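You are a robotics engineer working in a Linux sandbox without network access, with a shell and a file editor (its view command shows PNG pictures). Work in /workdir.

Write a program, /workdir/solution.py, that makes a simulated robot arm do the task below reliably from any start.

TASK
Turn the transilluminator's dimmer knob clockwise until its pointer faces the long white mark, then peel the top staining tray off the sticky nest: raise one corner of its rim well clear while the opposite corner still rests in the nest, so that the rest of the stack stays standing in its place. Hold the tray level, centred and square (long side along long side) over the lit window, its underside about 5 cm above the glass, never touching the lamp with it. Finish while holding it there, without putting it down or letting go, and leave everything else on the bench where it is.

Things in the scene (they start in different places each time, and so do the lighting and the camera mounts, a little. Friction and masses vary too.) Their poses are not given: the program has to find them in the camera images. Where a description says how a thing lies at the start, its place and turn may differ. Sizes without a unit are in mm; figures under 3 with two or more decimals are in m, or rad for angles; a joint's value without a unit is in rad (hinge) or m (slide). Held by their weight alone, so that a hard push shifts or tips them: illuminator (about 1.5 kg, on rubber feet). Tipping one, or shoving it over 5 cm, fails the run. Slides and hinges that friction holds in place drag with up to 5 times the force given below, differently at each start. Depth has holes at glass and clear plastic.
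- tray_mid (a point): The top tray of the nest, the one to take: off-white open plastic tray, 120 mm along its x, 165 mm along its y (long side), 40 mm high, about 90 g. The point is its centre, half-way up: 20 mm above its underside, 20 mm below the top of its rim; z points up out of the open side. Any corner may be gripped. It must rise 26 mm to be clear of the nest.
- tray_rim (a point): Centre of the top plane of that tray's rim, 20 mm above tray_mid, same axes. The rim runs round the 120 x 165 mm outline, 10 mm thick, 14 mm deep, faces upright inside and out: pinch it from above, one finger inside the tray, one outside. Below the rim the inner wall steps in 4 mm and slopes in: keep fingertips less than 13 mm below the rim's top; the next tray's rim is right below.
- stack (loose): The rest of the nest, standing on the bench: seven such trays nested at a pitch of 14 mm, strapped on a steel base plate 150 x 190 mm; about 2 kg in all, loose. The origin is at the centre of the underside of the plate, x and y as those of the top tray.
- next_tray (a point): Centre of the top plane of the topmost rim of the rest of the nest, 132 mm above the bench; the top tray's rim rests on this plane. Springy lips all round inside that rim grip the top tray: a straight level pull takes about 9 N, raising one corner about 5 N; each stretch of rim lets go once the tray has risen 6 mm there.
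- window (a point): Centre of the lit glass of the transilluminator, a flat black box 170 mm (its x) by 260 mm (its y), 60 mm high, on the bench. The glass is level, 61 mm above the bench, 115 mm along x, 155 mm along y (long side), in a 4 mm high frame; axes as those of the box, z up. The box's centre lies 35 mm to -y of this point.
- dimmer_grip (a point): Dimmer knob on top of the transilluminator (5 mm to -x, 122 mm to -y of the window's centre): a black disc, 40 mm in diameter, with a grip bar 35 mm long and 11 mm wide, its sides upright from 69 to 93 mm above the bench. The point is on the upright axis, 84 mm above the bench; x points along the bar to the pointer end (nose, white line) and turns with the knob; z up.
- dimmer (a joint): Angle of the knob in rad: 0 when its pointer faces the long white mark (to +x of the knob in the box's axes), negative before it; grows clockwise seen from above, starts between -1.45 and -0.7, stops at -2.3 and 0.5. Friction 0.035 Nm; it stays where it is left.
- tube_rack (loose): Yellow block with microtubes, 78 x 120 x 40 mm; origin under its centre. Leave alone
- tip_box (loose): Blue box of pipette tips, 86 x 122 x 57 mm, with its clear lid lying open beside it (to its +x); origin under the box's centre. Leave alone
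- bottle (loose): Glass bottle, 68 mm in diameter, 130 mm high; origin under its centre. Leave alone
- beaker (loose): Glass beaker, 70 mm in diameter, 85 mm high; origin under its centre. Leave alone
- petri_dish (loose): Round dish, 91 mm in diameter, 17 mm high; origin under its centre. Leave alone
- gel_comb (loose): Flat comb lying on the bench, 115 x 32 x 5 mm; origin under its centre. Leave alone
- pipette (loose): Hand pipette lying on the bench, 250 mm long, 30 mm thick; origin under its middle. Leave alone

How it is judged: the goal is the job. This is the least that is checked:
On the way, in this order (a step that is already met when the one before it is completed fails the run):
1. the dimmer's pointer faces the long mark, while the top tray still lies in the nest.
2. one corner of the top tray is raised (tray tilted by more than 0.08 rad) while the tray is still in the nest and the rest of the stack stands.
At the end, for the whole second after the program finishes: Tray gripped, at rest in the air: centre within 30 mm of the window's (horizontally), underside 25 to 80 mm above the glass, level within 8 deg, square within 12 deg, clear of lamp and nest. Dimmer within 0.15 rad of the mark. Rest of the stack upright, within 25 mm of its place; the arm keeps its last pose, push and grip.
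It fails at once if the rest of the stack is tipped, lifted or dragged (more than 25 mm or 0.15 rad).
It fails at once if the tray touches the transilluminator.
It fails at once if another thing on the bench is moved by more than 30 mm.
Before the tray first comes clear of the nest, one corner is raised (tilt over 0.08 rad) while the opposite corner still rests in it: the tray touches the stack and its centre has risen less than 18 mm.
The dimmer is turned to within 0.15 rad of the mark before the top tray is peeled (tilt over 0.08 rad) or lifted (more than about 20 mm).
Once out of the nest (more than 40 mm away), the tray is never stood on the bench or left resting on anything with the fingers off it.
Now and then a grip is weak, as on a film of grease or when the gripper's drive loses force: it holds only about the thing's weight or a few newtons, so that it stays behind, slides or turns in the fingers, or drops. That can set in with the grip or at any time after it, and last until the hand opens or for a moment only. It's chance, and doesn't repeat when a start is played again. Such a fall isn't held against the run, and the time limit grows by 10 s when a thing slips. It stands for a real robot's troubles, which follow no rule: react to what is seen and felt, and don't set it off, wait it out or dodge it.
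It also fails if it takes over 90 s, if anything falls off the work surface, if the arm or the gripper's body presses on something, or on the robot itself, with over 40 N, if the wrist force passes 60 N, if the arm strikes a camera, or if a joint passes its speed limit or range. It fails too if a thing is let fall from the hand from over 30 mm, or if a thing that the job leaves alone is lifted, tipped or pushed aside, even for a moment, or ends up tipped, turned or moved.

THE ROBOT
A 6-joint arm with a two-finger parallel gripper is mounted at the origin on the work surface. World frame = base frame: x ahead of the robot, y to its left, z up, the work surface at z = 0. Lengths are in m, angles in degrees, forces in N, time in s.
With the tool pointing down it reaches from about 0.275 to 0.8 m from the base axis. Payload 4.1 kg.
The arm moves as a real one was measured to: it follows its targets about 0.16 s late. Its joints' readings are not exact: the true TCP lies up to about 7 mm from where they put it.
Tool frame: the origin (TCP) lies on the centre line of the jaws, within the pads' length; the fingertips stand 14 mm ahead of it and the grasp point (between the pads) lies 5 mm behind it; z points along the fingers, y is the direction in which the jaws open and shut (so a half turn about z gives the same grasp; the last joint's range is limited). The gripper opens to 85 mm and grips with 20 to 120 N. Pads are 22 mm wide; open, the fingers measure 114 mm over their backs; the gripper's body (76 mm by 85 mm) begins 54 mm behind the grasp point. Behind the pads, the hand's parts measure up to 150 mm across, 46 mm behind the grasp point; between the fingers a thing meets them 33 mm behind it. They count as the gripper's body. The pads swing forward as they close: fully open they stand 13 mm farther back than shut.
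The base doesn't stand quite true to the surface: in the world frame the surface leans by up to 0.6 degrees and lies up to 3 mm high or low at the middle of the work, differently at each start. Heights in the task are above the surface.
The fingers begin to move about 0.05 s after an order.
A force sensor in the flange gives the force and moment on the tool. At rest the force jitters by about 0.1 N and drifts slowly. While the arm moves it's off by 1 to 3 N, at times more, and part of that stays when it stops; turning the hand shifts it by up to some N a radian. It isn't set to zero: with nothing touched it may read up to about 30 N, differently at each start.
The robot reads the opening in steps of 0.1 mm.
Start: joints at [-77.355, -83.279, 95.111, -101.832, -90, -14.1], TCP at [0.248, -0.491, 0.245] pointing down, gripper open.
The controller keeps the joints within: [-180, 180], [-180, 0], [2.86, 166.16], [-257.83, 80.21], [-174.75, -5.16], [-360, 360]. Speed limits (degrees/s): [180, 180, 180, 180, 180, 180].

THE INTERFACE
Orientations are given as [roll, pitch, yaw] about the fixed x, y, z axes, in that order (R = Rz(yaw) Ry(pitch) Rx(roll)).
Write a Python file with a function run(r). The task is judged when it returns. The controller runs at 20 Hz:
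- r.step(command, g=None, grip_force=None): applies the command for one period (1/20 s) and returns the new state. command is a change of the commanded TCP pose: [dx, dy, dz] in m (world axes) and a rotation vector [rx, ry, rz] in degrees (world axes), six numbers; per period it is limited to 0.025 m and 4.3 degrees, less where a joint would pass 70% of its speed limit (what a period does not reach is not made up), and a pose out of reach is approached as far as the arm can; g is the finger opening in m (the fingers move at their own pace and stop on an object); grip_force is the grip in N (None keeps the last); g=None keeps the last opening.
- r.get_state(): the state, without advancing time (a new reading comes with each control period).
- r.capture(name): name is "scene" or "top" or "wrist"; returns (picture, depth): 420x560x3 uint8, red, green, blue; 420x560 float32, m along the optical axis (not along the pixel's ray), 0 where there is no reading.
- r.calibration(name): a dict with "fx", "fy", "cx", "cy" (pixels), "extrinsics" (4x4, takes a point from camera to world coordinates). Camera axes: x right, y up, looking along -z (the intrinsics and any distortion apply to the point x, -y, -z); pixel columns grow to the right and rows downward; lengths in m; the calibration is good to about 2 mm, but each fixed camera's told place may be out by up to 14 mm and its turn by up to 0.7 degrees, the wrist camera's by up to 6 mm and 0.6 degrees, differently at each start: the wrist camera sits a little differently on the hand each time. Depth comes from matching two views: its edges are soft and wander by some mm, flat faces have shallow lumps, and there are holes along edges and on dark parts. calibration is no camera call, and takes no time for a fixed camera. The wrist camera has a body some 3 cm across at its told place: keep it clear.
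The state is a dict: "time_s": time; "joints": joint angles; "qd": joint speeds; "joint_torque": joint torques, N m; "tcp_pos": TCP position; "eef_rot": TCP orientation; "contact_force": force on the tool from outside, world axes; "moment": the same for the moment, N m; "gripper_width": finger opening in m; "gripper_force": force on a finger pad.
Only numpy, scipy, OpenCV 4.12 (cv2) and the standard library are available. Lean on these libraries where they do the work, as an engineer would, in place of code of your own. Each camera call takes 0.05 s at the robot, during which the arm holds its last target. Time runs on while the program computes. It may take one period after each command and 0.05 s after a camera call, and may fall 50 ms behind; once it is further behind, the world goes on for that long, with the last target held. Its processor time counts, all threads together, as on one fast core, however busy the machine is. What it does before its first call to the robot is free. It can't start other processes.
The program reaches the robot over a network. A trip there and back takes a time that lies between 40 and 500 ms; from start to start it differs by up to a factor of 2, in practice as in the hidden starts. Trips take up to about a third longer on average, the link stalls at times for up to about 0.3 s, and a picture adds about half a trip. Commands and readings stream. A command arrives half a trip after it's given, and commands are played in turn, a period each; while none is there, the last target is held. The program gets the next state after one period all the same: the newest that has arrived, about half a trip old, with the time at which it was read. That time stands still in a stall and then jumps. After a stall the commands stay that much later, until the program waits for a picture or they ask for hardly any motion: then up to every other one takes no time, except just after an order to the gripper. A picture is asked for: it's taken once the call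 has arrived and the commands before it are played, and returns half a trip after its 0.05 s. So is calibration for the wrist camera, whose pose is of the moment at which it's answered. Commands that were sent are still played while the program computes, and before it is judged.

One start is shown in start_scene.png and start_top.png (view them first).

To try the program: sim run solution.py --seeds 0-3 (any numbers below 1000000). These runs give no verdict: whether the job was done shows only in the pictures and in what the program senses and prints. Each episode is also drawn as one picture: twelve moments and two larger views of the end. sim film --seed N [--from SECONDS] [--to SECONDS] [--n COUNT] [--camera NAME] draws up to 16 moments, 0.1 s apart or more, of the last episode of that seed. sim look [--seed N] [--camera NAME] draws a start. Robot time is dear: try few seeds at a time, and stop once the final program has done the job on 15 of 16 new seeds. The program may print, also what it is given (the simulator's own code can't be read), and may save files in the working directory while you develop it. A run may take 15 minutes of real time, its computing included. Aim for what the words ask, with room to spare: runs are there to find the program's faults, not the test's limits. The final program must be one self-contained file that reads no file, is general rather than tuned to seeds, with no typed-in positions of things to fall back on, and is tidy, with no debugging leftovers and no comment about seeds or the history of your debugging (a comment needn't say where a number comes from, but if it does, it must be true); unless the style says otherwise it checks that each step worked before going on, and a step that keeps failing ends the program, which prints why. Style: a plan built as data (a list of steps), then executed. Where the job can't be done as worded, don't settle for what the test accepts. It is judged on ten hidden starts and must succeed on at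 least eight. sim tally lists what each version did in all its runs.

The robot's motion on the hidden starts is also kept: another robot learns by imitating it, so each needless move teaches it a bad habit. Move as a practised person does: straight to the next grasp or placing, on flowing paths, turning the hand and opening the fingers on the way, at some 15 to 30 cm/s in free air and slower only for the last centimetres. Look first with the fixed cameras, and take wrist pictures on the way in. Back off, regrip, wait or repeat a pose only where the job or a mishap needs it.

View /workdir/start_scene.png

View /workdir/start_top.png

```bash
cd /workdir; ls -la; sim --help; sim run --help; sim look --help; sim film --help; python3 -V; nproc
```

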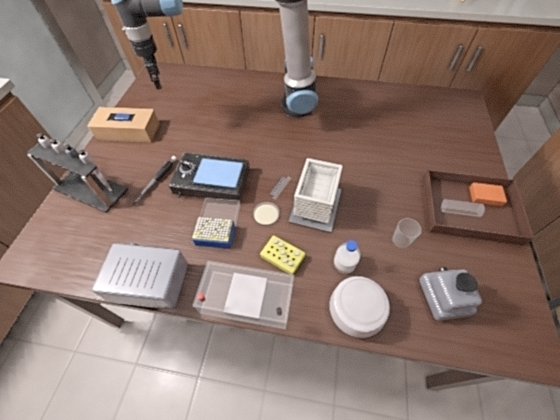

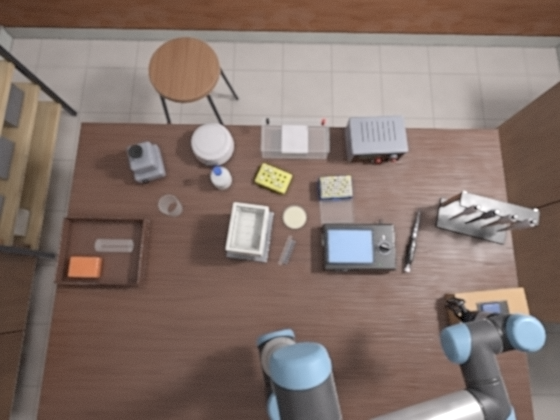

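```text
total 628
drwxr-xr-x  3 agent agent   4096 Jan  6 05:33 .
drwxr-xr-x 23 root  root    4096 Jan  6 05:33 ..
drwxr-xr-x  2 agent agent   4096 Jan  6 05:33 pics
-rw-r--r--  1 agent agent 336976 Jan  1  1970 start_scene.png
-rw-r--r--  1 agent agent 288492 Jan  1  1970 start_top.png
usage: sim [-h] {run,look,film,tally} ...

positional arguments:
  {run,look,film,tally}

options:
  -h, --help            show this help message and exit
usage: sim run [-h] [--seeds SEEDS] [--film] program

positional arguments:
  program

options:
  -h, --help     show this help message and exit
  --seeds SEEDS
  --film
usage: sim look [-h] [--seed SEED] [--camera CAMERA]

options:
  -h, --help       show this help message and exit
  --seed SEED
  --camera CAMERA
usage: sim film [-h] [--seed SEED] [--from START] [--to STOP] [--n N]
                [--camera CAMERA]

options:
  -h, --help       show this help message and exit
  --seed SEED
  --from START
  --to STOP
  --n N
  --camera CAMERA
Python 3.13.15
4
```

```bash
cd /workdir; mkdir -p d; cat > probe.py <<'E'
import numpy as np, pickle, time, os
def run(r):
    out={}
    s=r.get_state(); print(s)
    for n in ("top","scene","wrist"):
        out[n]=r.capture(n)+(r.calibration(n),)
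        print(n,r.get_state()["time_s"],out[n][2])
    out['s']=s
    for i in range(6):
        s=r.step([0]*6); print(s['time_s'],s['contact_force'])
    k=len(os.listdir('/workdir/d'))
    pickle.dump(out,open('/workdir/d/p%d_%d.pkl'%(k,os.getpid()),'wb'))
E
sim run probe.py --seeds 0-5; ls d pics
```

```text
seed 0: ran (2.59 s)
  peaks (forces smoothed over 0.04 s; joint_speed as a share of its limit): {'wrist_N': 0.02, 'joint_speed': 0.0}
  printed:
    {'time_s': 0.0, 'joints': array([ -77.35549029,  -83.27941552,   95.11213991, -101.83155975,
            -90.00021046,  -14.10163725]), 'qd': array([ 0.00886518, -0.00738168, -0.0440225 ,  0.0244681 , -0.01064969,
           -0.0057603 ]), 'joint_torque': array([-7.53368411e-02, -2.77261873e+01, -2.26445671e+01, -2.54967002e+00,
            1.22642213e-03,  1.83707936e-02]), 'tcp_pos': array([ 0.24751148, -0.49113245,  0.24529605]), 'eef_rot': array([-1.79999920e+02,  1.18082005e-03, -6.32538530e+01]), 'contact_force': array([  5.40425421,  10.32711589, -17.29409999]), 'moment': array([ 0.3095222 , -0.01950182,  0.0866099 ]), 'gripper_force': 0.0, 'gripper_width': 0.08544600000000001}
    top 0.1917 {'fx': 356.3782941093574, 'fy': 356.3782941093574, 'cx': 278.9692461944195, 'cy': 209.3201947652915, 'extrinsics': array([[-0.02829832,  0.97420667, -0.22387624,  0.33764371],
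           [-0.99956394, -0.02946816, -0.00188543,  0.01327121],
           [-0.00843402,  0.22372526,  0.97461576,  1.33063197],
           [ 0.        ,  0.        ,  0.        ,  1.        ]])}
    scene 0.4417 {'fx': 307.20100541947915, 'fy': 307.20100541947915, 'cx': 278.23729382437494, 'cy': 204.36925369773164, 'extrinsics': array([[-0.17697528, -0.81505283,  0.55169615,  1.15696373],
           [ 0.98406442, -0.15634971,  0.08468756,  0.11942758],
           [ 0.0172327 ,  0.55789215,  0.82973452,  0.95468826],
           [ 0.        ,  0.        ,  0.        ,  1.        ]])}
    wrist 0.8417 {'fx': 426.89360684296986, 'fy': 426.89360684296986, 'cx': 282.06818198225295, 'cy': 203.47474472086827, 'extrinsics': array([[-8.92870407e-01,  4.28475945e-01,  1.38530869e-01,
             2.65100527e-01],
           [-4.50313493e-01, -8.49268836e-01, -2.75608784e-01,
            -5.72130042e-01],
           [-4.41784194e-04, -3.08465247e-01,  9.51235510e-01,
             3.74779212e-01],
           [ 0.00000000e+00,  0.00000000e+00,  0.00000000e+00,
             1.00000000e+00]])}
    0.9 [  5.4213272   10.38347824 -17.09621784]
    0.9417 [  5.28617717   9.95982796 -17.20702558]
    1.0 [  5.44831054  10.32232793 -17.42471135]
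    1.05 [  5.27413459  10.10361343 -17.40986287]
    1.1 [  5.36994948  10.37126435 -17.33638296]
    1.15 [  5.45787911  10.34002675 -17.37650002]
seed 1: ran (2.25 s)
  peaks (forces smoothed over 0.04 s; joint_speed as a share of its limit): {'wrist_N': 0.01, 'joint_speed': 0.0}
  printed:
    {'time_s': 0.0, 'joints': array([ -77.35480274,  -83.27941552,   95.11076481, -101.83224729,
            -90.00021046,  -14.10026216]), 'qd': array([-0.01588539, -0.00251654, -0.03767226,  0.00928561,  0.03158037,
            0.03281373]), 'joint_torque': array([  0.26261796, -27.94910651, -22.59595374,  -2.53577272,
             0.06699223,   0.04272687]), 'tcp_pos': array([ 0.24751984, -0.49114047,  0.24530886]), 'eef_rot': array([ 1.79999577e+02, -8.19680374e-04, -6.32545406e+01]), 'contact_force': array([ 1.52134054, -9.8878208 , -4.4606691 ]), 'moment': array([ 0.0342077 ,  0.01544914, -0.00062231]), 'gripper_force': 0.0, 'gripper_width': 0.08544600000000001}
    top 0.1333 {'fx': 356.3782941093574, 'fy': 356.3782941093574, 'cx': 278.9692461944195, 'cy': 209.3201947652915, 'extrinsics': array([[-0.03674545,  0.97401531, -0.22348144,  0.32114398],
           [-0.9992225 , -0.03900873, -0.00571958,  0.03500643],
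           [-0.01428868,  0.22309751,  0.9746914 ,  1.34496175],
           [ 0.        ,  0.        ,  0.        ,  1.        ]])}
    scene 0.3083 {'fx': 307.20100541947915, 'fy': 307.20100541947915, 'cx': 278.23729382437494, 'cy': 204.36925369773164, 'extrinsics': array([[-0.12738434, -0.81122295,  0.57069305,  1.17052158],
           [ 0.9918023 , -0.11002278,  0.06498604,  0.10615676],
           [ 0.01007107,  0.57429288,  0.81858797,  0.90073688],
           [ 0.        ,  0.        ,  0.        ,  1.        ]])}
    wrist 0.5667 {'fx': 426.89360684296986, 'fy': 426.89360684296986, 'cx': 282.06818198225295, 'cy': 203.47474472086827, 'extrinsics': array([[-8.92870432e-01,  4.28475875e-01,  1.38530918e-01,
             2.65095447e-01],
           [-4.50313442e-01, -8.49268849e-01, -2.75608828e-01,
            -5.72132391e-01],
           [-4.41740761e-04, -3.08465308e-01,  9.51235491e-01,
             3.74785516e-01],
           [ 0.00000000e+00,  0.00000000e+00,  0.00000000e+00,
             1.00000000e+00]])}
    0.6167 [ 1.54739185 -9.97576238 -4.34290103]
    0.6667 [ 1.32635312 -9.75754413 -4.39844102]
    0.7167 [ 1.46634442 -9.93693322 -4.36477212]
    0.7667 [ 1.65747699 -9.75934641 -4.34870316]
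    0.8167 [ 1.42302448 -9.70661896 -4.52687504]
    0.8667 [ 1.62626618 -9.92303807 -4.34229636]
seed 2: ran (2.27 s)
  peaks (forces smoothed over 0.04 s; joint_speed as a share of its limit): {'wrist_N': 0.01, 'joint_speed': 0.0}
  printed:
    {'time_s': 0.0, 'joints': array([ -77.35411519,  -83.27941552,   95.11145236, -101.83155975,
            -90.00089801,  -14.09957461]), 'qd': array([-0.02954977, -0.01683518,  0.01483994,  0.01212269,  0.00480582,
           -0.03204129]), 'joint_torque': array([-1.51041982e-01, -2.77907364e+01, -2.26512707e+01, -2.55204018e+00,
            1.92853606e-03, -3.29507554e-02]), 'tcp_pos': array([ 0.24752112, -0.49113117,  0.24530186]), 'eef_rot': array([ 1.79999245e+02,  6.81479187e-04, -6.32545406e+01]), 'contact_force': array([ -0.40459729,  -3.73278471, -14.85268744]), 'moment': array([ 0.11538553, -0.21298445,  0.05249716]), 'gripper_force': 0.0, 'gripper_width': 0.08544600000000001}
    top 0.1333 {'fx': 356.3782941093574, 'fy': 356.3782941093574, 'cx': 278.9692461944195, 'cy': 209.3201947652915, 'extrinsics': array([[-0.08744147,  0.96860637, -0.23271375,  0.32607009],
           [-0.99614822, -0.08655285,  0.01404738,  0.03798841],
           [-0.00653565,  0.23304571,  0.97244382,  1.35593859],
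           [ 0.        ,  0.        ,  0.        ,  1.        ]])}
    scene 0.3167 {'fx': 307.20100541947915, 'fy': 307.20100541947915, 'cx': 278.23729382437494, 'cy': 204.36925369773164, 'extrinsics': array([[-1.86343659e-01, -8.12765467e-01,  5.51985812e-01,
             1.17189894e+00],
           [ 9.82484267e-01, -1.54634108e-01,  1.03985373e-01,
             1.30889862e-01],
           [ 8.40113356e-04,  5.61694390e-01,  8.27344370e-01,
             9.30554520e-01],
           [ 0.00000000e+00,  0.00000000e+00,  0.00000000e+00,
             1.00000000e+00]])}
    wrist 0.575 {'fx': 426.89360684296986, 'fy': 426.89360684296986, 'cx': 282.06818198225295, 'cy': 203.47474472086827, 'extrinsics': array([[-8.92870275e-01,  4.28476187e-01,  1.38530969e-01,
             2.65093108e-01],
           [-4.50313754e-01, -8.49268655e-01, -2.75608916e-01,
            -5.72129020e-01],
           [-4.41848203e-04, -3.08465409e-01,  9.51235458e-01,
             3.74790119e-01],
           [ 0.00000000e+00,  0.00000000e+00,  0.00000000e+00,
             1.00000000e+00]])}
    0.625 [ -0.36536117  -3.73680117 -14.97373363]
    0.675 [ -0.44436789  -3.60597157 -14.959121  ]
    0.725 [ -0.60458627  -3.88140331 -15.02399176]
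    0.775 [ -0.44042422  -3.80090326 -14.72545157]
    0.825 [ -0.10438984  -3.58808522 -14.86702329]
    0.875 [ -0.09850813  -3.68394046 -14.9972474 ]
seed 3: ran (2.27 s)
  peaks (forces smoothed over 0.04 s; joint_speed as a share of its limit): {'wrist_N': 0.02, 'joint_speed': 0.0}
  printed:
    {'time_s': 0.0, 'joints': array([ -77.35480274,  -83.27941552,   95.11076481, -101.83155975,
            -89.99952291,  -14.10026216]), 'qd': array([-0.02275594,  0.00868484,  0.00317573,  0.04688932, -0.00631672,
           -0.00624139]), 'joint_torque': array([-2.96540541e-01, -2.80802850e+01, -2.26270737e+01, -2.49104687e+00,
            1.19207176e-02, -6.57531595e-03]), 'tcp_pos': array([ 0.24752219, -0.49113675,  0.24530766]), 'eef_rot': array([-1.79999589e+02, -3.20346658e-04, -6.32545406e+01]), 'contact_force': array([4.88743198, 0.0182489 , 0.53045302]), 'moment': array([-0.01530688, -0.06241768,  0.0467183 ]), 'gripper_force': 0.0, 'gripper_width': 0.08544600000000001}
    top 0.1333 {'fx': 356.3782941093574, 'fy': 356.3782941093574, 'cx': 278.9692461944195, 'cy': 209.3201947652915, 'extrinsics': array([[ 0.08366254,  0.97414023, -0.20988424,  0.32711916],
           [-0.99644103,  0.08395603, -0.00752722,  0.02720243],
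           [ 0.01028848,  0.20976701,  0.97769727,  1.35109139],
           [ 0.        ,  0.        ,  0.        ,  1.        ]])}
    scene 0.3083 {'fx': 307.20100541947915, 'fy': 307.20100541947915, 'cx': 278.23729382437494, 'cy': 204.36925369773164, 'extrinsics': array([[-0.17161763, -0.82164107,  0.54355619,  1.16610435],
           [ 0.98514237, -0.13950369,  0.10016599,  0.12102303],
           [-0.0064724 ,  0.55267049,  0.83337473,  0.93480107],
           [ 0.        ,  0.        ,  0.        ,  1.        ]])}
    wrist 0.575 {'fx': 426.89360684296986, 'fy': 426.89360684296986, 'cx': 282.06818198225295, 'cy': 203.47474472086827, 'extrinsics': array([[-8.92870272e-01,  4.28476185e-01,  1.38530992e-01,
             2.65098026e-01],
           [-4.50313759e-01, -8.49268685e-01, -2.75608815e-01,
            -5.72127973e-01],
           [-4.41780516e-04, -3.08465329e-01,  9.51235484e-01,
             3.74783604e-01],
           [ 0.00000000e+00,  0.00000000e+00,  0.00000000e+00,
             1.00000000e+00]])}
    0.625 [4.78011305 0.20018939 0.46095544]
    0.675 [4.91272781 0.05568338 0.56568756]
    0.725 [ 5.00081295 -0.03650709  0.47342565]
    0.775 [4.74336144 0.02763998 0.50767481]
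    0.825 [4.76938194e+00 8.71238328e-04 4.96777513e-01]
    0.875 [ 5.16411098 -0.06600104  0.37423756]
seed 4: ran (2.45 s)
  peaks (forces smoothed over 0.04 s; joint_speed as a share of its limit): {'wrist_N': 0.02, 'joint_speed': 0.0}
  printed:
    {'time_s': 0.0, 'joints': array([ -77.35480274,  -83.27941552,   95.11145236, -101.83155975,
            -90.00021046,  -14.10026216]), 'qd': array([ 0.00612616,  0.00977771,  0.00900487, -0.0387641 , -0.00794334,
            0.0204254 ]), 'joint_torque': array([ 2.13931597e-01, -2.80915890e+01, -2.26205378e+01, -2.52256138e+00,
           -2.39909053e-02, -2.50877312e-02]), 'tcp_pos': array([ 0.24751826, -0.49113346,  0.24530186]), 'eef_rot': array([ 1.79999912e+02,  5.13987848e-04, -6.32545406e+01]), 'contact_force': array([-12.20669975,  -1.05542141,  -3.67252542]), 'moment': array([-0.0509563 ,  0.32963876,  0.09801252]), 'gripper_force': 0.0, 'gripper_width': 0.08544600000000001}
    top 0.1667 {'fx': 356.3782941093574, 'fy': 356.3782941093574, 'cx': 278.9692461944195, 'cy': 209.3201947652915, 'extrinsics': array([[ 0.07080523,  0.97162851, -0.22566494,  0.32061284],
           [-0.99748188,  0.06989075, -0.01204922,  0.02237842],
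           [ 0.00406452,  0.22594983,  0.97413046,  1.34728092],
           [ 0.        ,  0.        ,  0.        ,  1.        ]])}
    scene 0.3917 {'fx': 307.20100541947915, 'fy': 307.20100541947915, 'cx': 278.23729382437494, 'cy': 204.36925369773164, 'extrinsics': array([[-0.15911376, -0.79677229,  0.58295517,  1.17759315],
           [ 0.98724451, -0.12507698,  0.09850898,  0.14802156],
           [-0.00557495,  0.59119342,  0.80651054,  0.9372087 ],
           [ 0.        ,  0.        ,  0.        ,  1.        ]])}
    wrist 0.7333 {'fx': 426.89360684296986, 'fy': 426.89360684296986, 'cx': 282.06818198225295, 'cy': 203.47474472086827, 'extrinsics': array([[-8.92870407e-01,  4.28475950e-01,  1.38530850e-01,
             2.65094296e-01],
           [-4.50313492e-01, -8.49268816e-01, -2.75608847e-01,
            -5.72135414e-01],
           [-4.41831794e-04, -3.08465294e-01,  9.51235495e-01,
             3.74785975e-01],
           [ 0.00000000e+00,  0.00000000e+00,  0.00000000e+00,
             1.00000000e+00]])}
    0.775 [-12.14801825  -1.15037232  -4.02810614]
    0.8333 [-12.33004313  -1.30149298  -3.77885957]
    0.8833 [-12.18270368  -0.85613763  -3.87184501]
    0.9333 [-12.23605724  -0.91886987  -3.61952099]
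    0.9833 [-12.09049484  -0.94558287  -3.60589635]
    1.0333 [-12.17357977  -0.84908662  -3.86557155]
seed 5: ran (2.36 s)
  peaks (forces smoothed over 0.04 s; joint_speed as a share of its limit): {'wrist_N': 0.02, 'joint_speed': 0.0}
  printed:
    {'time_s': 0.0, 'joints': array([ -77.35480274,  -83.27941552,   95.11145236, -101.83293484,
            -89.99952291,  -14.1009497 ]), 'qd': array([ 0.01538413,  0.03992641, -0.0038452 , -0.0319675 ,  0.0100543 ,
           -0.00313003]), 'joint_torque': array([-1.44813584e-01, -2.78314049e+01, -2.27196242e+01, -2.51596604e+00,
           -4.89435258e-02,  2.13835488e-02]), 'tcp_pos': array([ 0.24752266, -0.49113885,  0.24530426]), 'eef_rot': array([-1.79999756e+02, -9.87183697e-04, -6.32538530e+01]), 'contact_force': array([  2.33827953, -12.13769254,  -2.3822945 ]), 'moment': array([-0.84282294, -0.10271311, -0.319218  ]), 'gripper_force': 0.0, 'gripper_width': 0.08544600000000001}
    top 0.15 {'fx': 356.3782941093574, 'fy': 356.3782941093574, 'cx': 278.9692461944195, 'cy': 209.3201947652915, 'extrinsics': array([[-0.09796823,  0.97005485, -0.22225168,  0.32436548],
           [-0.9951222 , -0.09808556,  0.01053754,  0.03205416],
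           [-0.01157769,  0.22219993,  0.97493238,  1.3318583 ],
           [ 0.        ,  0.        ,  0.        ,  1.        ]])}
    scene 0.35 {'fx': 307.20100541947915, 'fy': 307.20100541947915, 'cx': 278.23729382437494, 'cy': 204.36925369773164, 'extrinsics': array([[-0.1905342 , -0.81215885,  0.55144784,  1.16711512],
           [ 0.98151939, -0.16778453,  0.09202198,  0.1095666 ],
           [ 0.01778795,  0.55879008,  0.82911835,  0.93388626],
           [ 0.        ,  0.        ,  0.        ,  1.        ]])}
    wrist 0.65 {'fx': 426.89360684296986, 'fy': 426.89360684296986, 'cx': 282.06818198225295, 'cy': 203.47474472086827, 'extrinsics': array([[-8.92870364e-01,  4.28475999e-01,  1.38530973e-01,
             2.65096351e-01],
           [-4.50313576e-01, -8.49268771e-01, -2.75608849e-01,
            -5.72126878e-01],
           [-4.41747630e-04, -3.08465352e-01,  9.51235476e-01,
             3.74786329e-01],
           [ 0.00000000e+00,  0.00000000e+00,  0.00000000e+00,
             1.00000000e+00]])}
    0.7 [  2.0247823  -11.97526652  -2.30212309]
    0.75 [  2.31190237 -12.16141738  -2.53463339]
    0.8 [  2.32321672 -12.15075092  -2.30353225]
    0.85 [  2.53337087 -12.26199783  -2.40618734]
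    0.9 [  2.1608451  -12.3138593   -2.28816416]
    0.95 [  2.57216071 -12.30370525  -2.10044171]
seed 0 drawn, picture: /workdir/pics/film_6_0.png
seed 1 drawn, picture: /workdir/pics/film_6_1.png
seed 2 drawn, picture: /workdir/pics/film_6_2.png
seed 3 drawn, picture: /workdir/pics/film_6_3.png
seed 4 drawn, picture: /workdir/pics/film_6_4.png
seed 5 drawn, picture: /workdir/pics/film_6_5.png
6 run
d:
p0_870.pkl
p1_868.pkl
p2_869.pkl
p3_867.pkl
p4_1423.pkl
p5_1426.pkl

pics:
film_6_0.png
film_6_1.png
film_6_2.png
film_6_3.png
film_6_4.png
film_6_5.png
```

```bash
cd /workdir; cat > v.py <<'E'
import pickle,glob,cv2,numpy as np
fs=sorted(glob.glob('d/p*.pkl'))
rows=[]
for f in fs:
    o=pickle.load(open(f,'rb'))
    im,d,c=o['top']
    dd=cv2.applyColorMap(np.clip((1.45-d)/0.3*255,0,255).astype(np.uint8),cv2.COLORMAP_JET); dd[d==0]=0
    a=im[130:330,140:440,::-1];b=dd[130:330,140:440]
    rows.append(cv2.resize(np.hstack([a,b]),None,fx=1.5,fy=1.5))
cv2.imwrite('a.png',np.vstack([np.hstack(rows[i:i+2]) for i in (0,2,4)]))
o=pickle.load(open(fs[0],'rb'));cv2.imwrite('b.png',o['wrist'][0][...,::-1])
E
python3 v.py
```

View /workdir/a.png

View /workdir/b.png

View /workdir/pics/film_6_1.png

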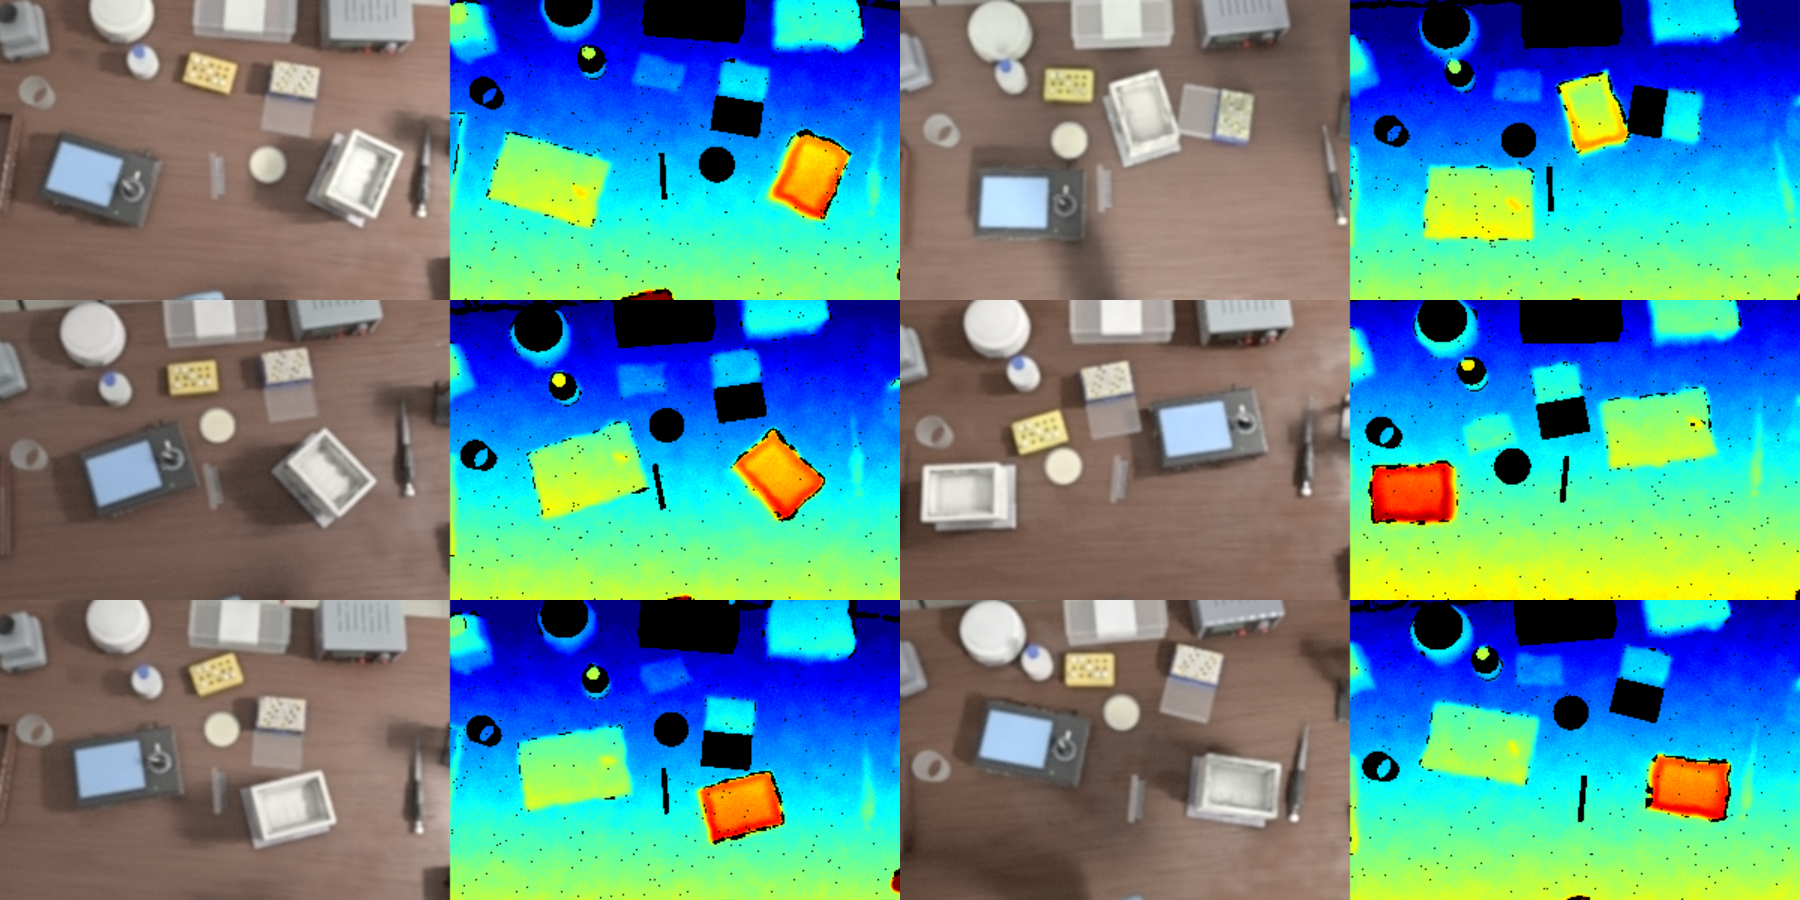

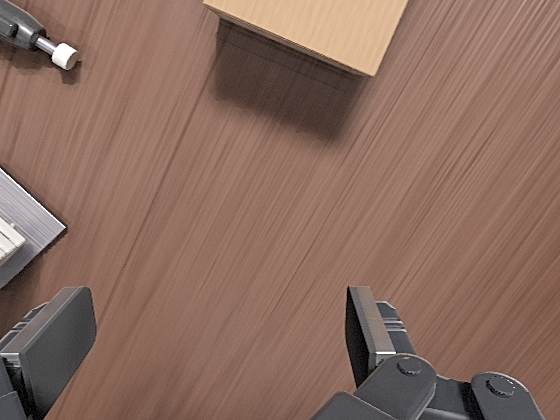

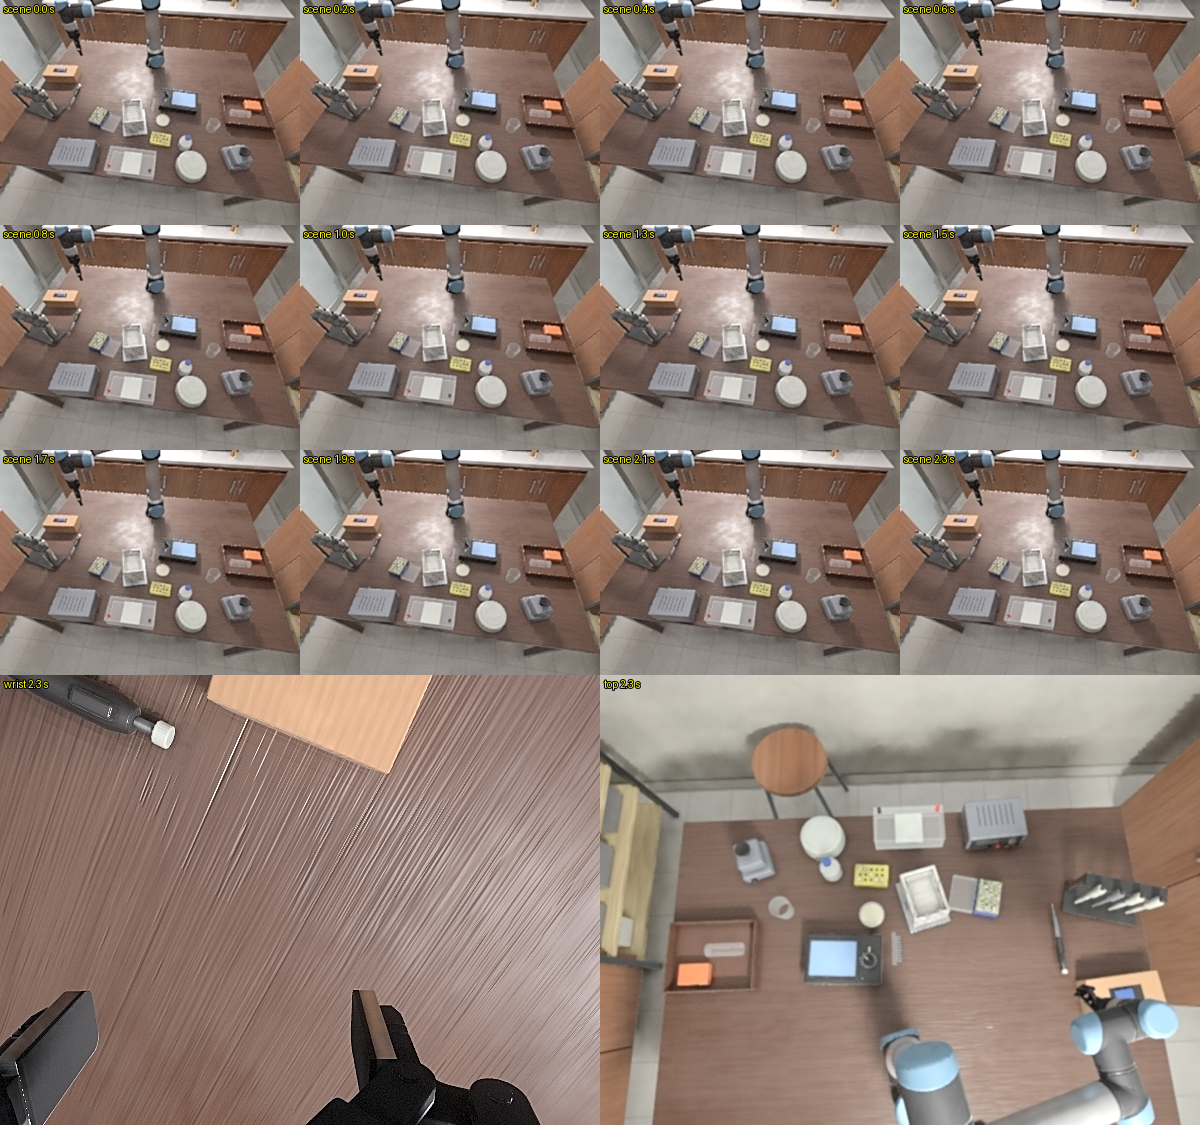

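```bash
cd /workdir; cat > v.py <<'E'
import pickle,glob,cv2,numpy as np
from scipy.spatial.transform import Rotation as Ro
fs=sorted(glob.glob('d/p*.pkl'))
rows=[]
for f in fs:
    o=pickle.load(open(f,'rb'))
    im,d,c=o['wrist']; s=o['s']
    T=np.eye(4);T[:3,:3]=Ro.from_euler('xyz',s['eef_rot'],degrees=True).as_matrix();T[:3,3]=s['tcp_pos']
    X=np.linalg.inv(T)@c['extrinsics']
    dd=cv2.applyColorMap(np.clip((d-.08)/0.1*255,0,255).astype(np.uint8),cv2.COLORMAP_JET); dd[d==0]=0
    im=im[...,::-1].copy()
    for y in(-.0427,.0427):
      for x in(-.011,.011):
        p=np.linalg.inv(X)@[x,y,.001,1]; u=c['cx']+c['fx']*p[0]/-p[2];v=c['cy']+c['fy']*p[1]/p[2]
        cv2.circle(im,(round(u),round(v)),2,(0,255,0),-1)
    rows.append(cv2.resize(np.hstack([im[250:],dd[250:]]),None,fx=1.5,fy=1.5))
    print(d[d>0].min())
print(X.round(5))
cv2.imwrite('a.png',np.vstack(rows))
E
python3 v.py
```

View /workdir/a.png

```text
0.07636535
0.08068791
0.08255964
0.08176133
0.07619661
0.07233967
[[ 3.1000e-04  9.5123e-01  3.0848e-01  8.0230e-02]
 [ 1.0000e+00 -4.3000e-04  3.2000e-04  2.0750e-02]
 [ 4.4000e-04  3.0848e-01 -9.5123e-01 -1.2948e-01]
 [ 0.0000e+00  0.0000e+00  0.0000e+00  1.0000e+00]]
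```

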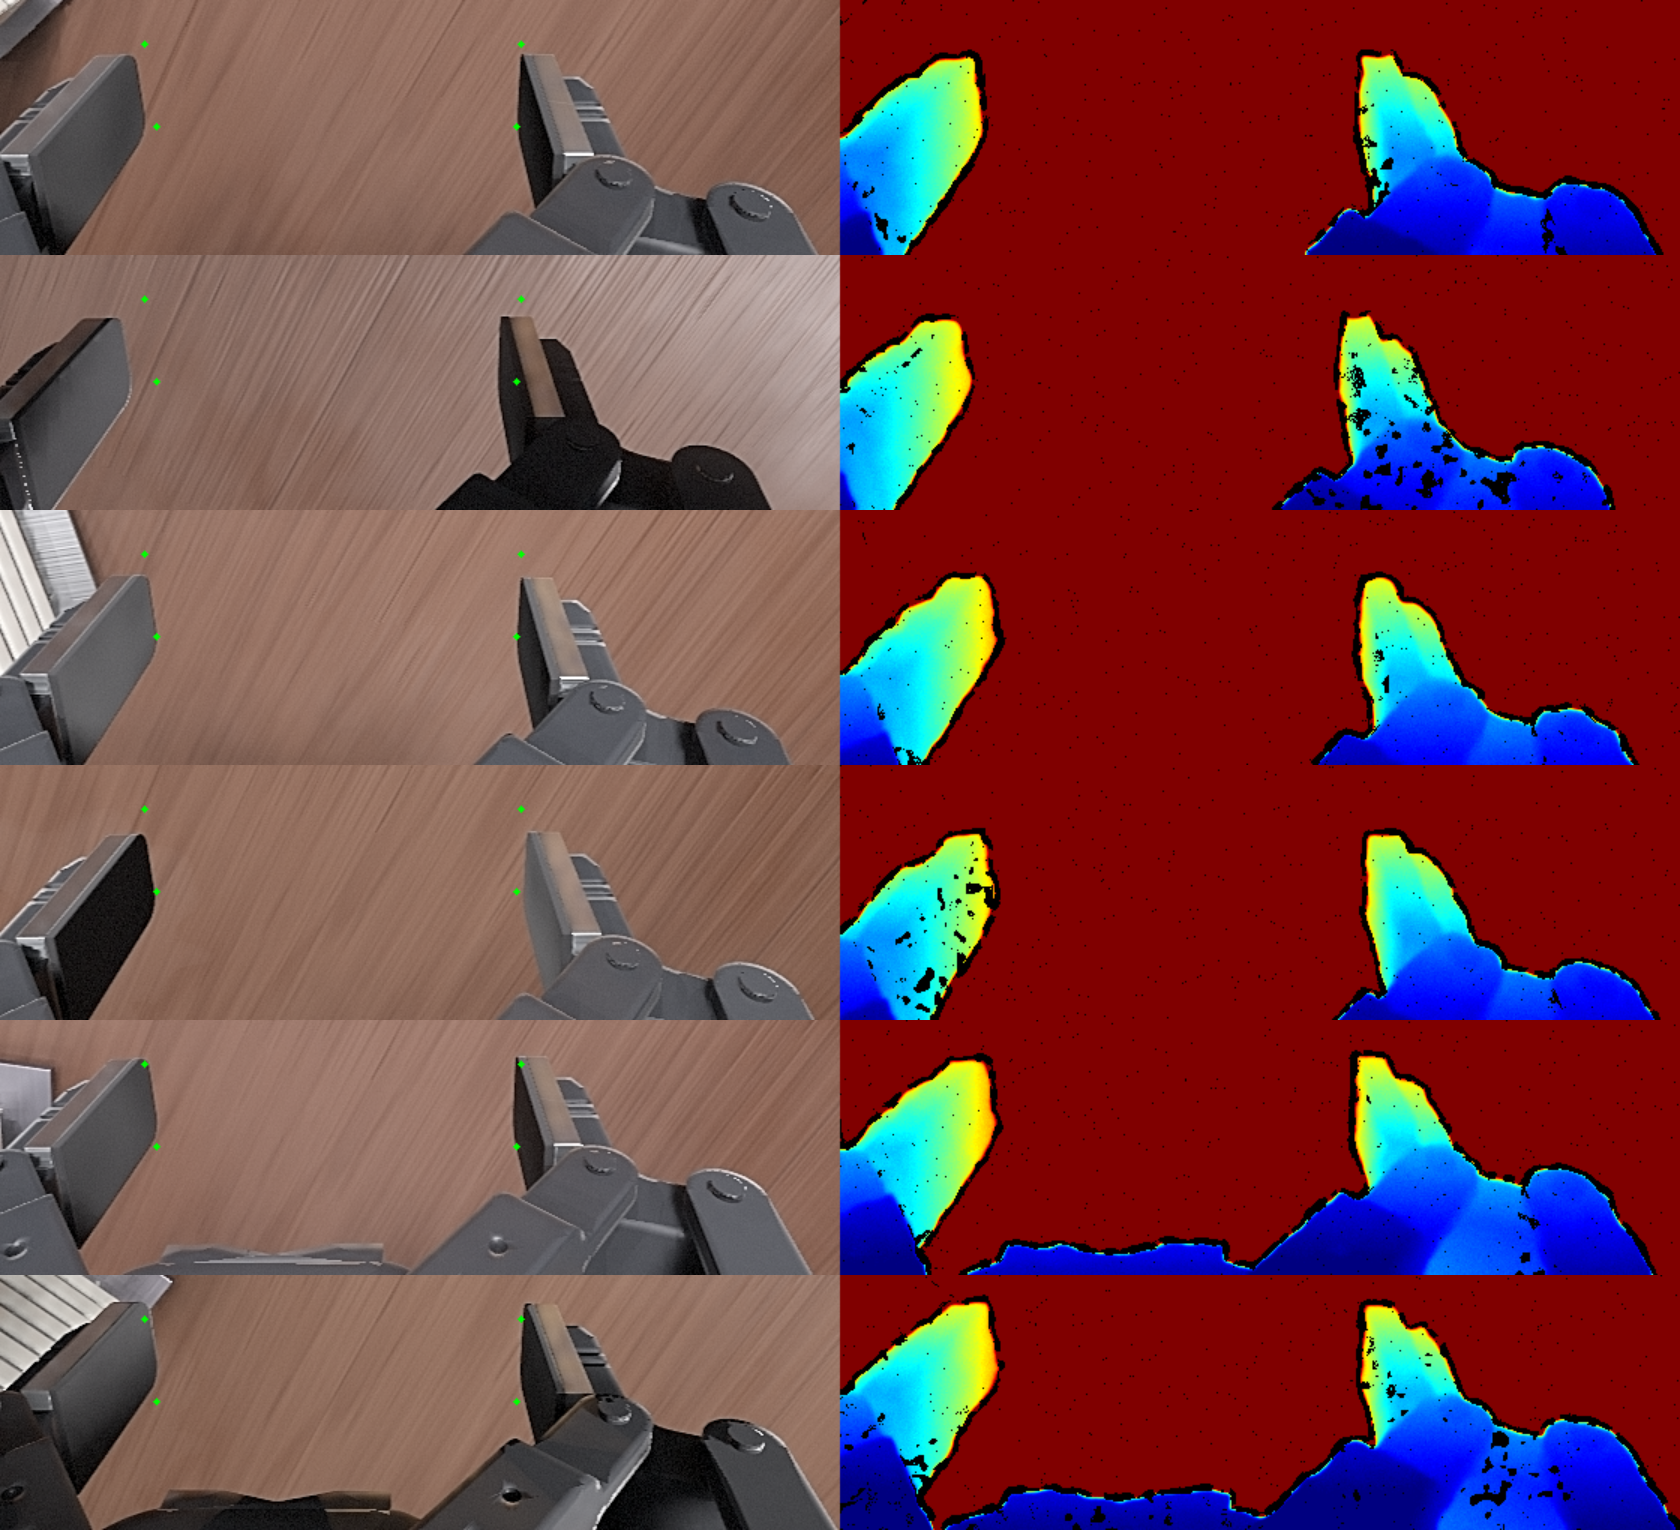

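```bash
cd /workdir; python3 -c "import matplotlib; print(matplotlib.__version__)"; cat > u.py <<'E'
import pickle,glob,cv2,numpy as np
from scipy.spatial.transform import Rotation as Ro
def pose(s):
    T=np.eye(4);T[:3,:3]=Ro.from_euler('xyz',s['eef_rot'],degrees=True).as_matrix();T[:3,3]=s['tcp_pos'];return T
def cloud(d,c,X):
    v,u=np.mgrid[:420,:560]
    P=np.stack([(u-c['cx'])/c['fx']*d,-(v-c['cy'])/c['fy']*d,-d],-1)
    return P@X[:3,:3].T+X[:3,3]
def scat(a,b,ar,br,sc,col=None):
    W=int((ar[1]-ar[0])*sc);H=int((br[1]-br[0])*sc)
    I=np.full((H,W,3),255,np.uint8)
    for g in range(-300,300,10):
        x=int((g-ar[0])*sc);y=int((g-br[0])*sc);k=(0,0,255) if g==0 else (210,210,210)
        cv2.line(I,(x,0),(x,H),k);cv2.line(I,(0,y),(W,y),k)
    x=((a-ar[0])*sc).astype(int);y=((b-br[0])*sc).astype(int);m=(x>=0)&(x<W)&(y>=0)&(y<H)
    I[y[m],x[m]]=0 if col is None else col[m]
    return I
E
cat > v.py <<'E'
from u import *
rows=[]
for f in sorted(glob.glob('d/p*.pkl')):
    o=pickle.load(open(f,'rb'))
    im,d,c=o['wrist']; s=o['s']
    X=np.linalg.inv(pose(s))@c['extrinsics']
    A=cloud(d,c,X)*1000
    P=A[(d>0)&(d<.18)]
    Q=P[P[:,2]>-30]
    rows.append(np.hstack([scat(P[:,1],P[:,2],(-70,70),(-40,10),5),scat(Q[:,1],Q[:,0],(-70,70),(-25,25),5),scat(P[P[:,1]>0,0],P[P[:,1]>0,2],(-25,25),(-40,10),5),scat(P[P[:,1]<0,0],P[P[:,1]<0,2],(-25,25),(-40,10),5)]))
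    B=A[(d>.3)][::20];M=np.c_[B[:,:2],np.ones(len(B))];m=np.ones(len(B),bool)
    for k in (20,10,5,3,3):
        w=np.linalg.lstsq(M[m],B[m,2],rcond=None)[0];e=M@w-B[:,2];m=abs(e)<k
    print(np.degrees(w[:2]),w[2],e[m].std())
cv2.imwrite('a.png',np.vstack(rows))
E
python3 v.py
```

View /workdir/a.png

```text
[-0.6924568   0.27240627] 243.38561613481434 0.8144739792724411
[-0.41353785 -0.87079309] 236.4256329225589 0.79922479655094
[-0.44141504 -0.58417153] 243.68302419355976 0.8147121043889075
[-0.33762159  0.04960552] 237.6455639075218 0.8070544257899054
[-0.5103422  -0.78057996] 238.6229599700033 0.8082064236733227
[-0.30106524 -0.41473366] 248.9864907336558 0.8247636415348716
Traceback (most recent call last):
  File "<string>", line 1, in <module>
    import matplotlib; print(matplotlib.__version__)
    ^^^^^^^^^^^^^^^^^
ModuleNotFoundError: No module named 'matplotlib'
```

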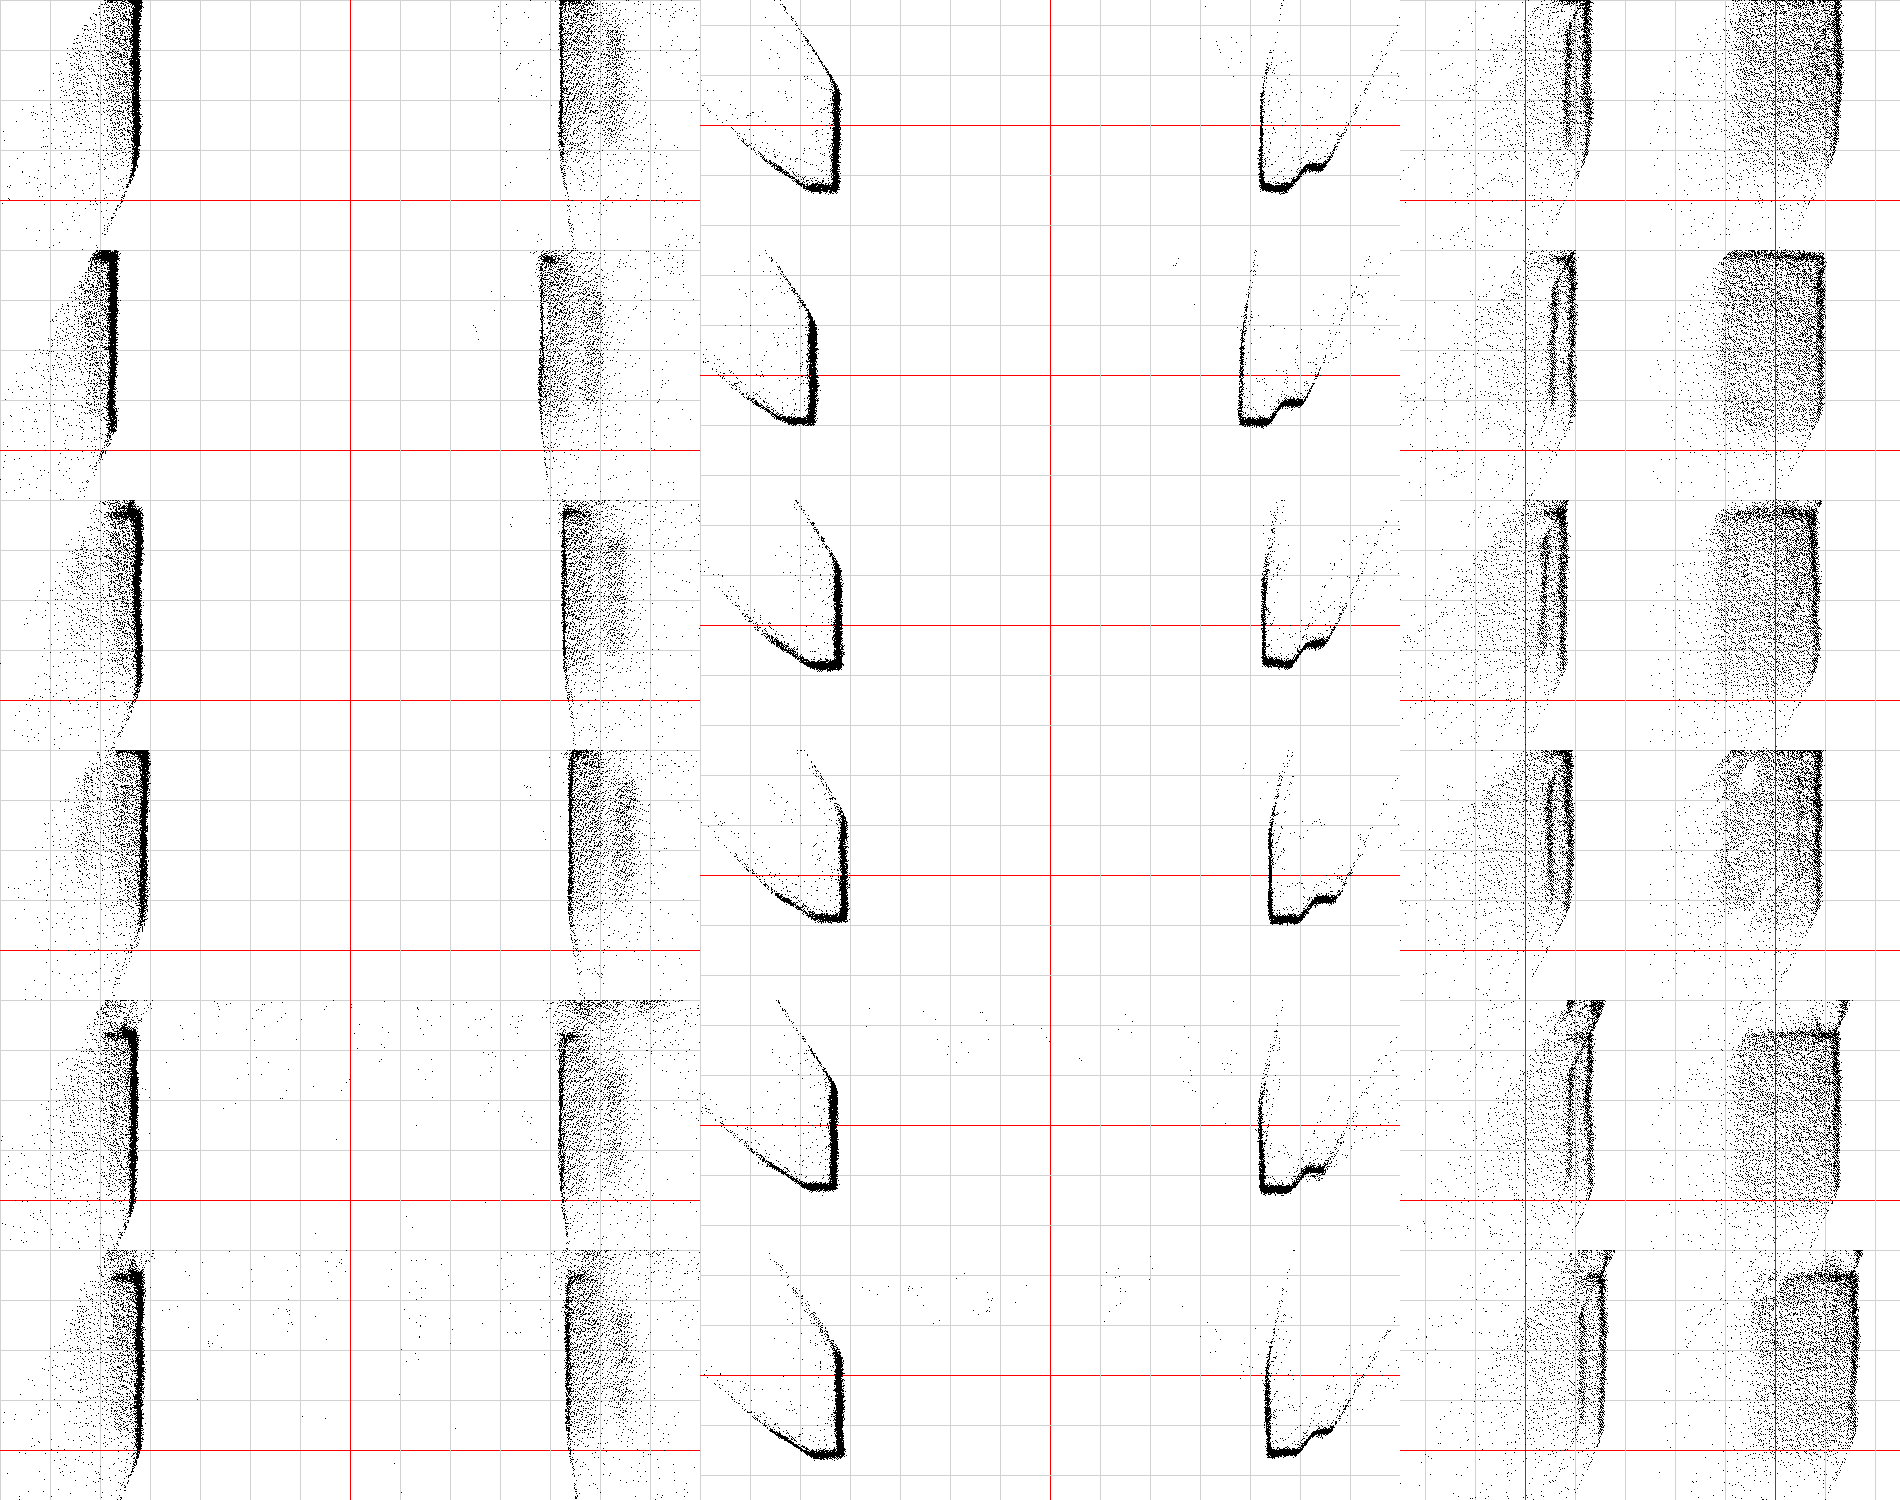

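```bash
cd /workdir; cat > v.py <<'E'
from u import *
rows=[]
for f in sorted(glob.glob('d/p*.pkl')):
    o=pickle.load(open(f,'rb'))
    im,d,c=o['wrist']; s=o['s']
    X=np.linalg.inv(pose(s))@c['extrinsics']
    A=cloud(d,c,X)*1000
    near=(d>0)&(d<.18)
    out=[];crops=[]
    for sg in(-1,1):
        m=near&(A[...,1]*sg>25)&(A[...,2]>-28)&(A[...,2]<-12)
        P=A[m]
        x0=np.percentile(P[:,0],90); xf=np.median(P[P[:,0]>x0-1.2,0])
        Q=P[(P[:,0]<xf-3)&(P[:,0]>xf-15)]; y0=np.percentile(Q[:,1]*sg,10); yf=np.median(Q[Q[:,1]*sg<y0+1.2,1])
        # profile along the side face
        zs=np.arange(-48,14,.1)
        ys=yf+sg*np.linspace(1.5,5,8)
        G=np.stack(np.broadcast_arrays(xf,ys[:,None],zs[None]),-1)/1000
        p=(G-X[:3,3])@X[:3,:3];u=(c['cx']+c['fx']*p[...,0]/-p[...,2]).astype('f4');v=(c['cy']+c['fy']*p[...,1]/p[...,2]).astype('f4')
        D=cv2.remap(d,u,v,cv2.INTER_NEAREST);I=cv2.remap(im.astype('f4'),u,v,cv2.INTER_LINEAR)
        far=(D>-p[...,2]+.03); on=(D>0)&(abs(D+p[...,2])<.004)
        zfar=zs[np.argmax((far.mean(0)>.5)&(zs>-15))]; zon=zs[np.where(on.mean(0)>.5)[0][-1]]
        g=np.abs(I[:,6:]-I[:,:-6]).mean((0,2));zz=zs[3:-3]
        k=abs(zz-zfar+1)<3; zr=zz[k][g[k].argmax()]
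        k=abs(zz-zr+37)<3; zb=zz[k][g[k].argmax()]
        out+=[xf,yf,zon,zfar,zr,zb,np.nan]
        crops.append(cv2.resize(I.astype('u1')[...,::-1],None,fx=1.4,fy=8))
    rows.append(np.hstack(crops))
    print(np.round(out,1))
cv2.imwrite('a.png',np.vstack(rows))
E
python3 v.py
```

```text
[ 12.5 -42.7  -9.8  -6.5  -6.6 -41.    nan  12.5  42.3  -8.5  -5.2  -7.2
 -41.2   nan]
[  9.1 -47.3  -6.3  -3.   -4.4 -39.    nan   9.4  38.3  -5.5  -2.8  -4.2
 -38.2   nan]
[  8.  -42.4  -5.1  -2.4  -3.8 -39.    nan   7.6  42.8  -5.   -1.6  -3.6
 -37.7   nan]
[  8.6 -41.3  -7.3  -6.6  -6.7 -41.9   nan   9.   44.   -8.2  -7.3  -6.
 -40.    nan]
[ 12.3 -43.2  -0.7   2.3   0.  -34.    nan  12.7  42.1  -0.1   4.5   0.7
 -33.6   nan]
[ 15.9 -42.1  -2.7   1.9  -0.5 -35.1   nan  15.6  43.5  -2.8   1.7  -1.3
 -35.5   nan]
```

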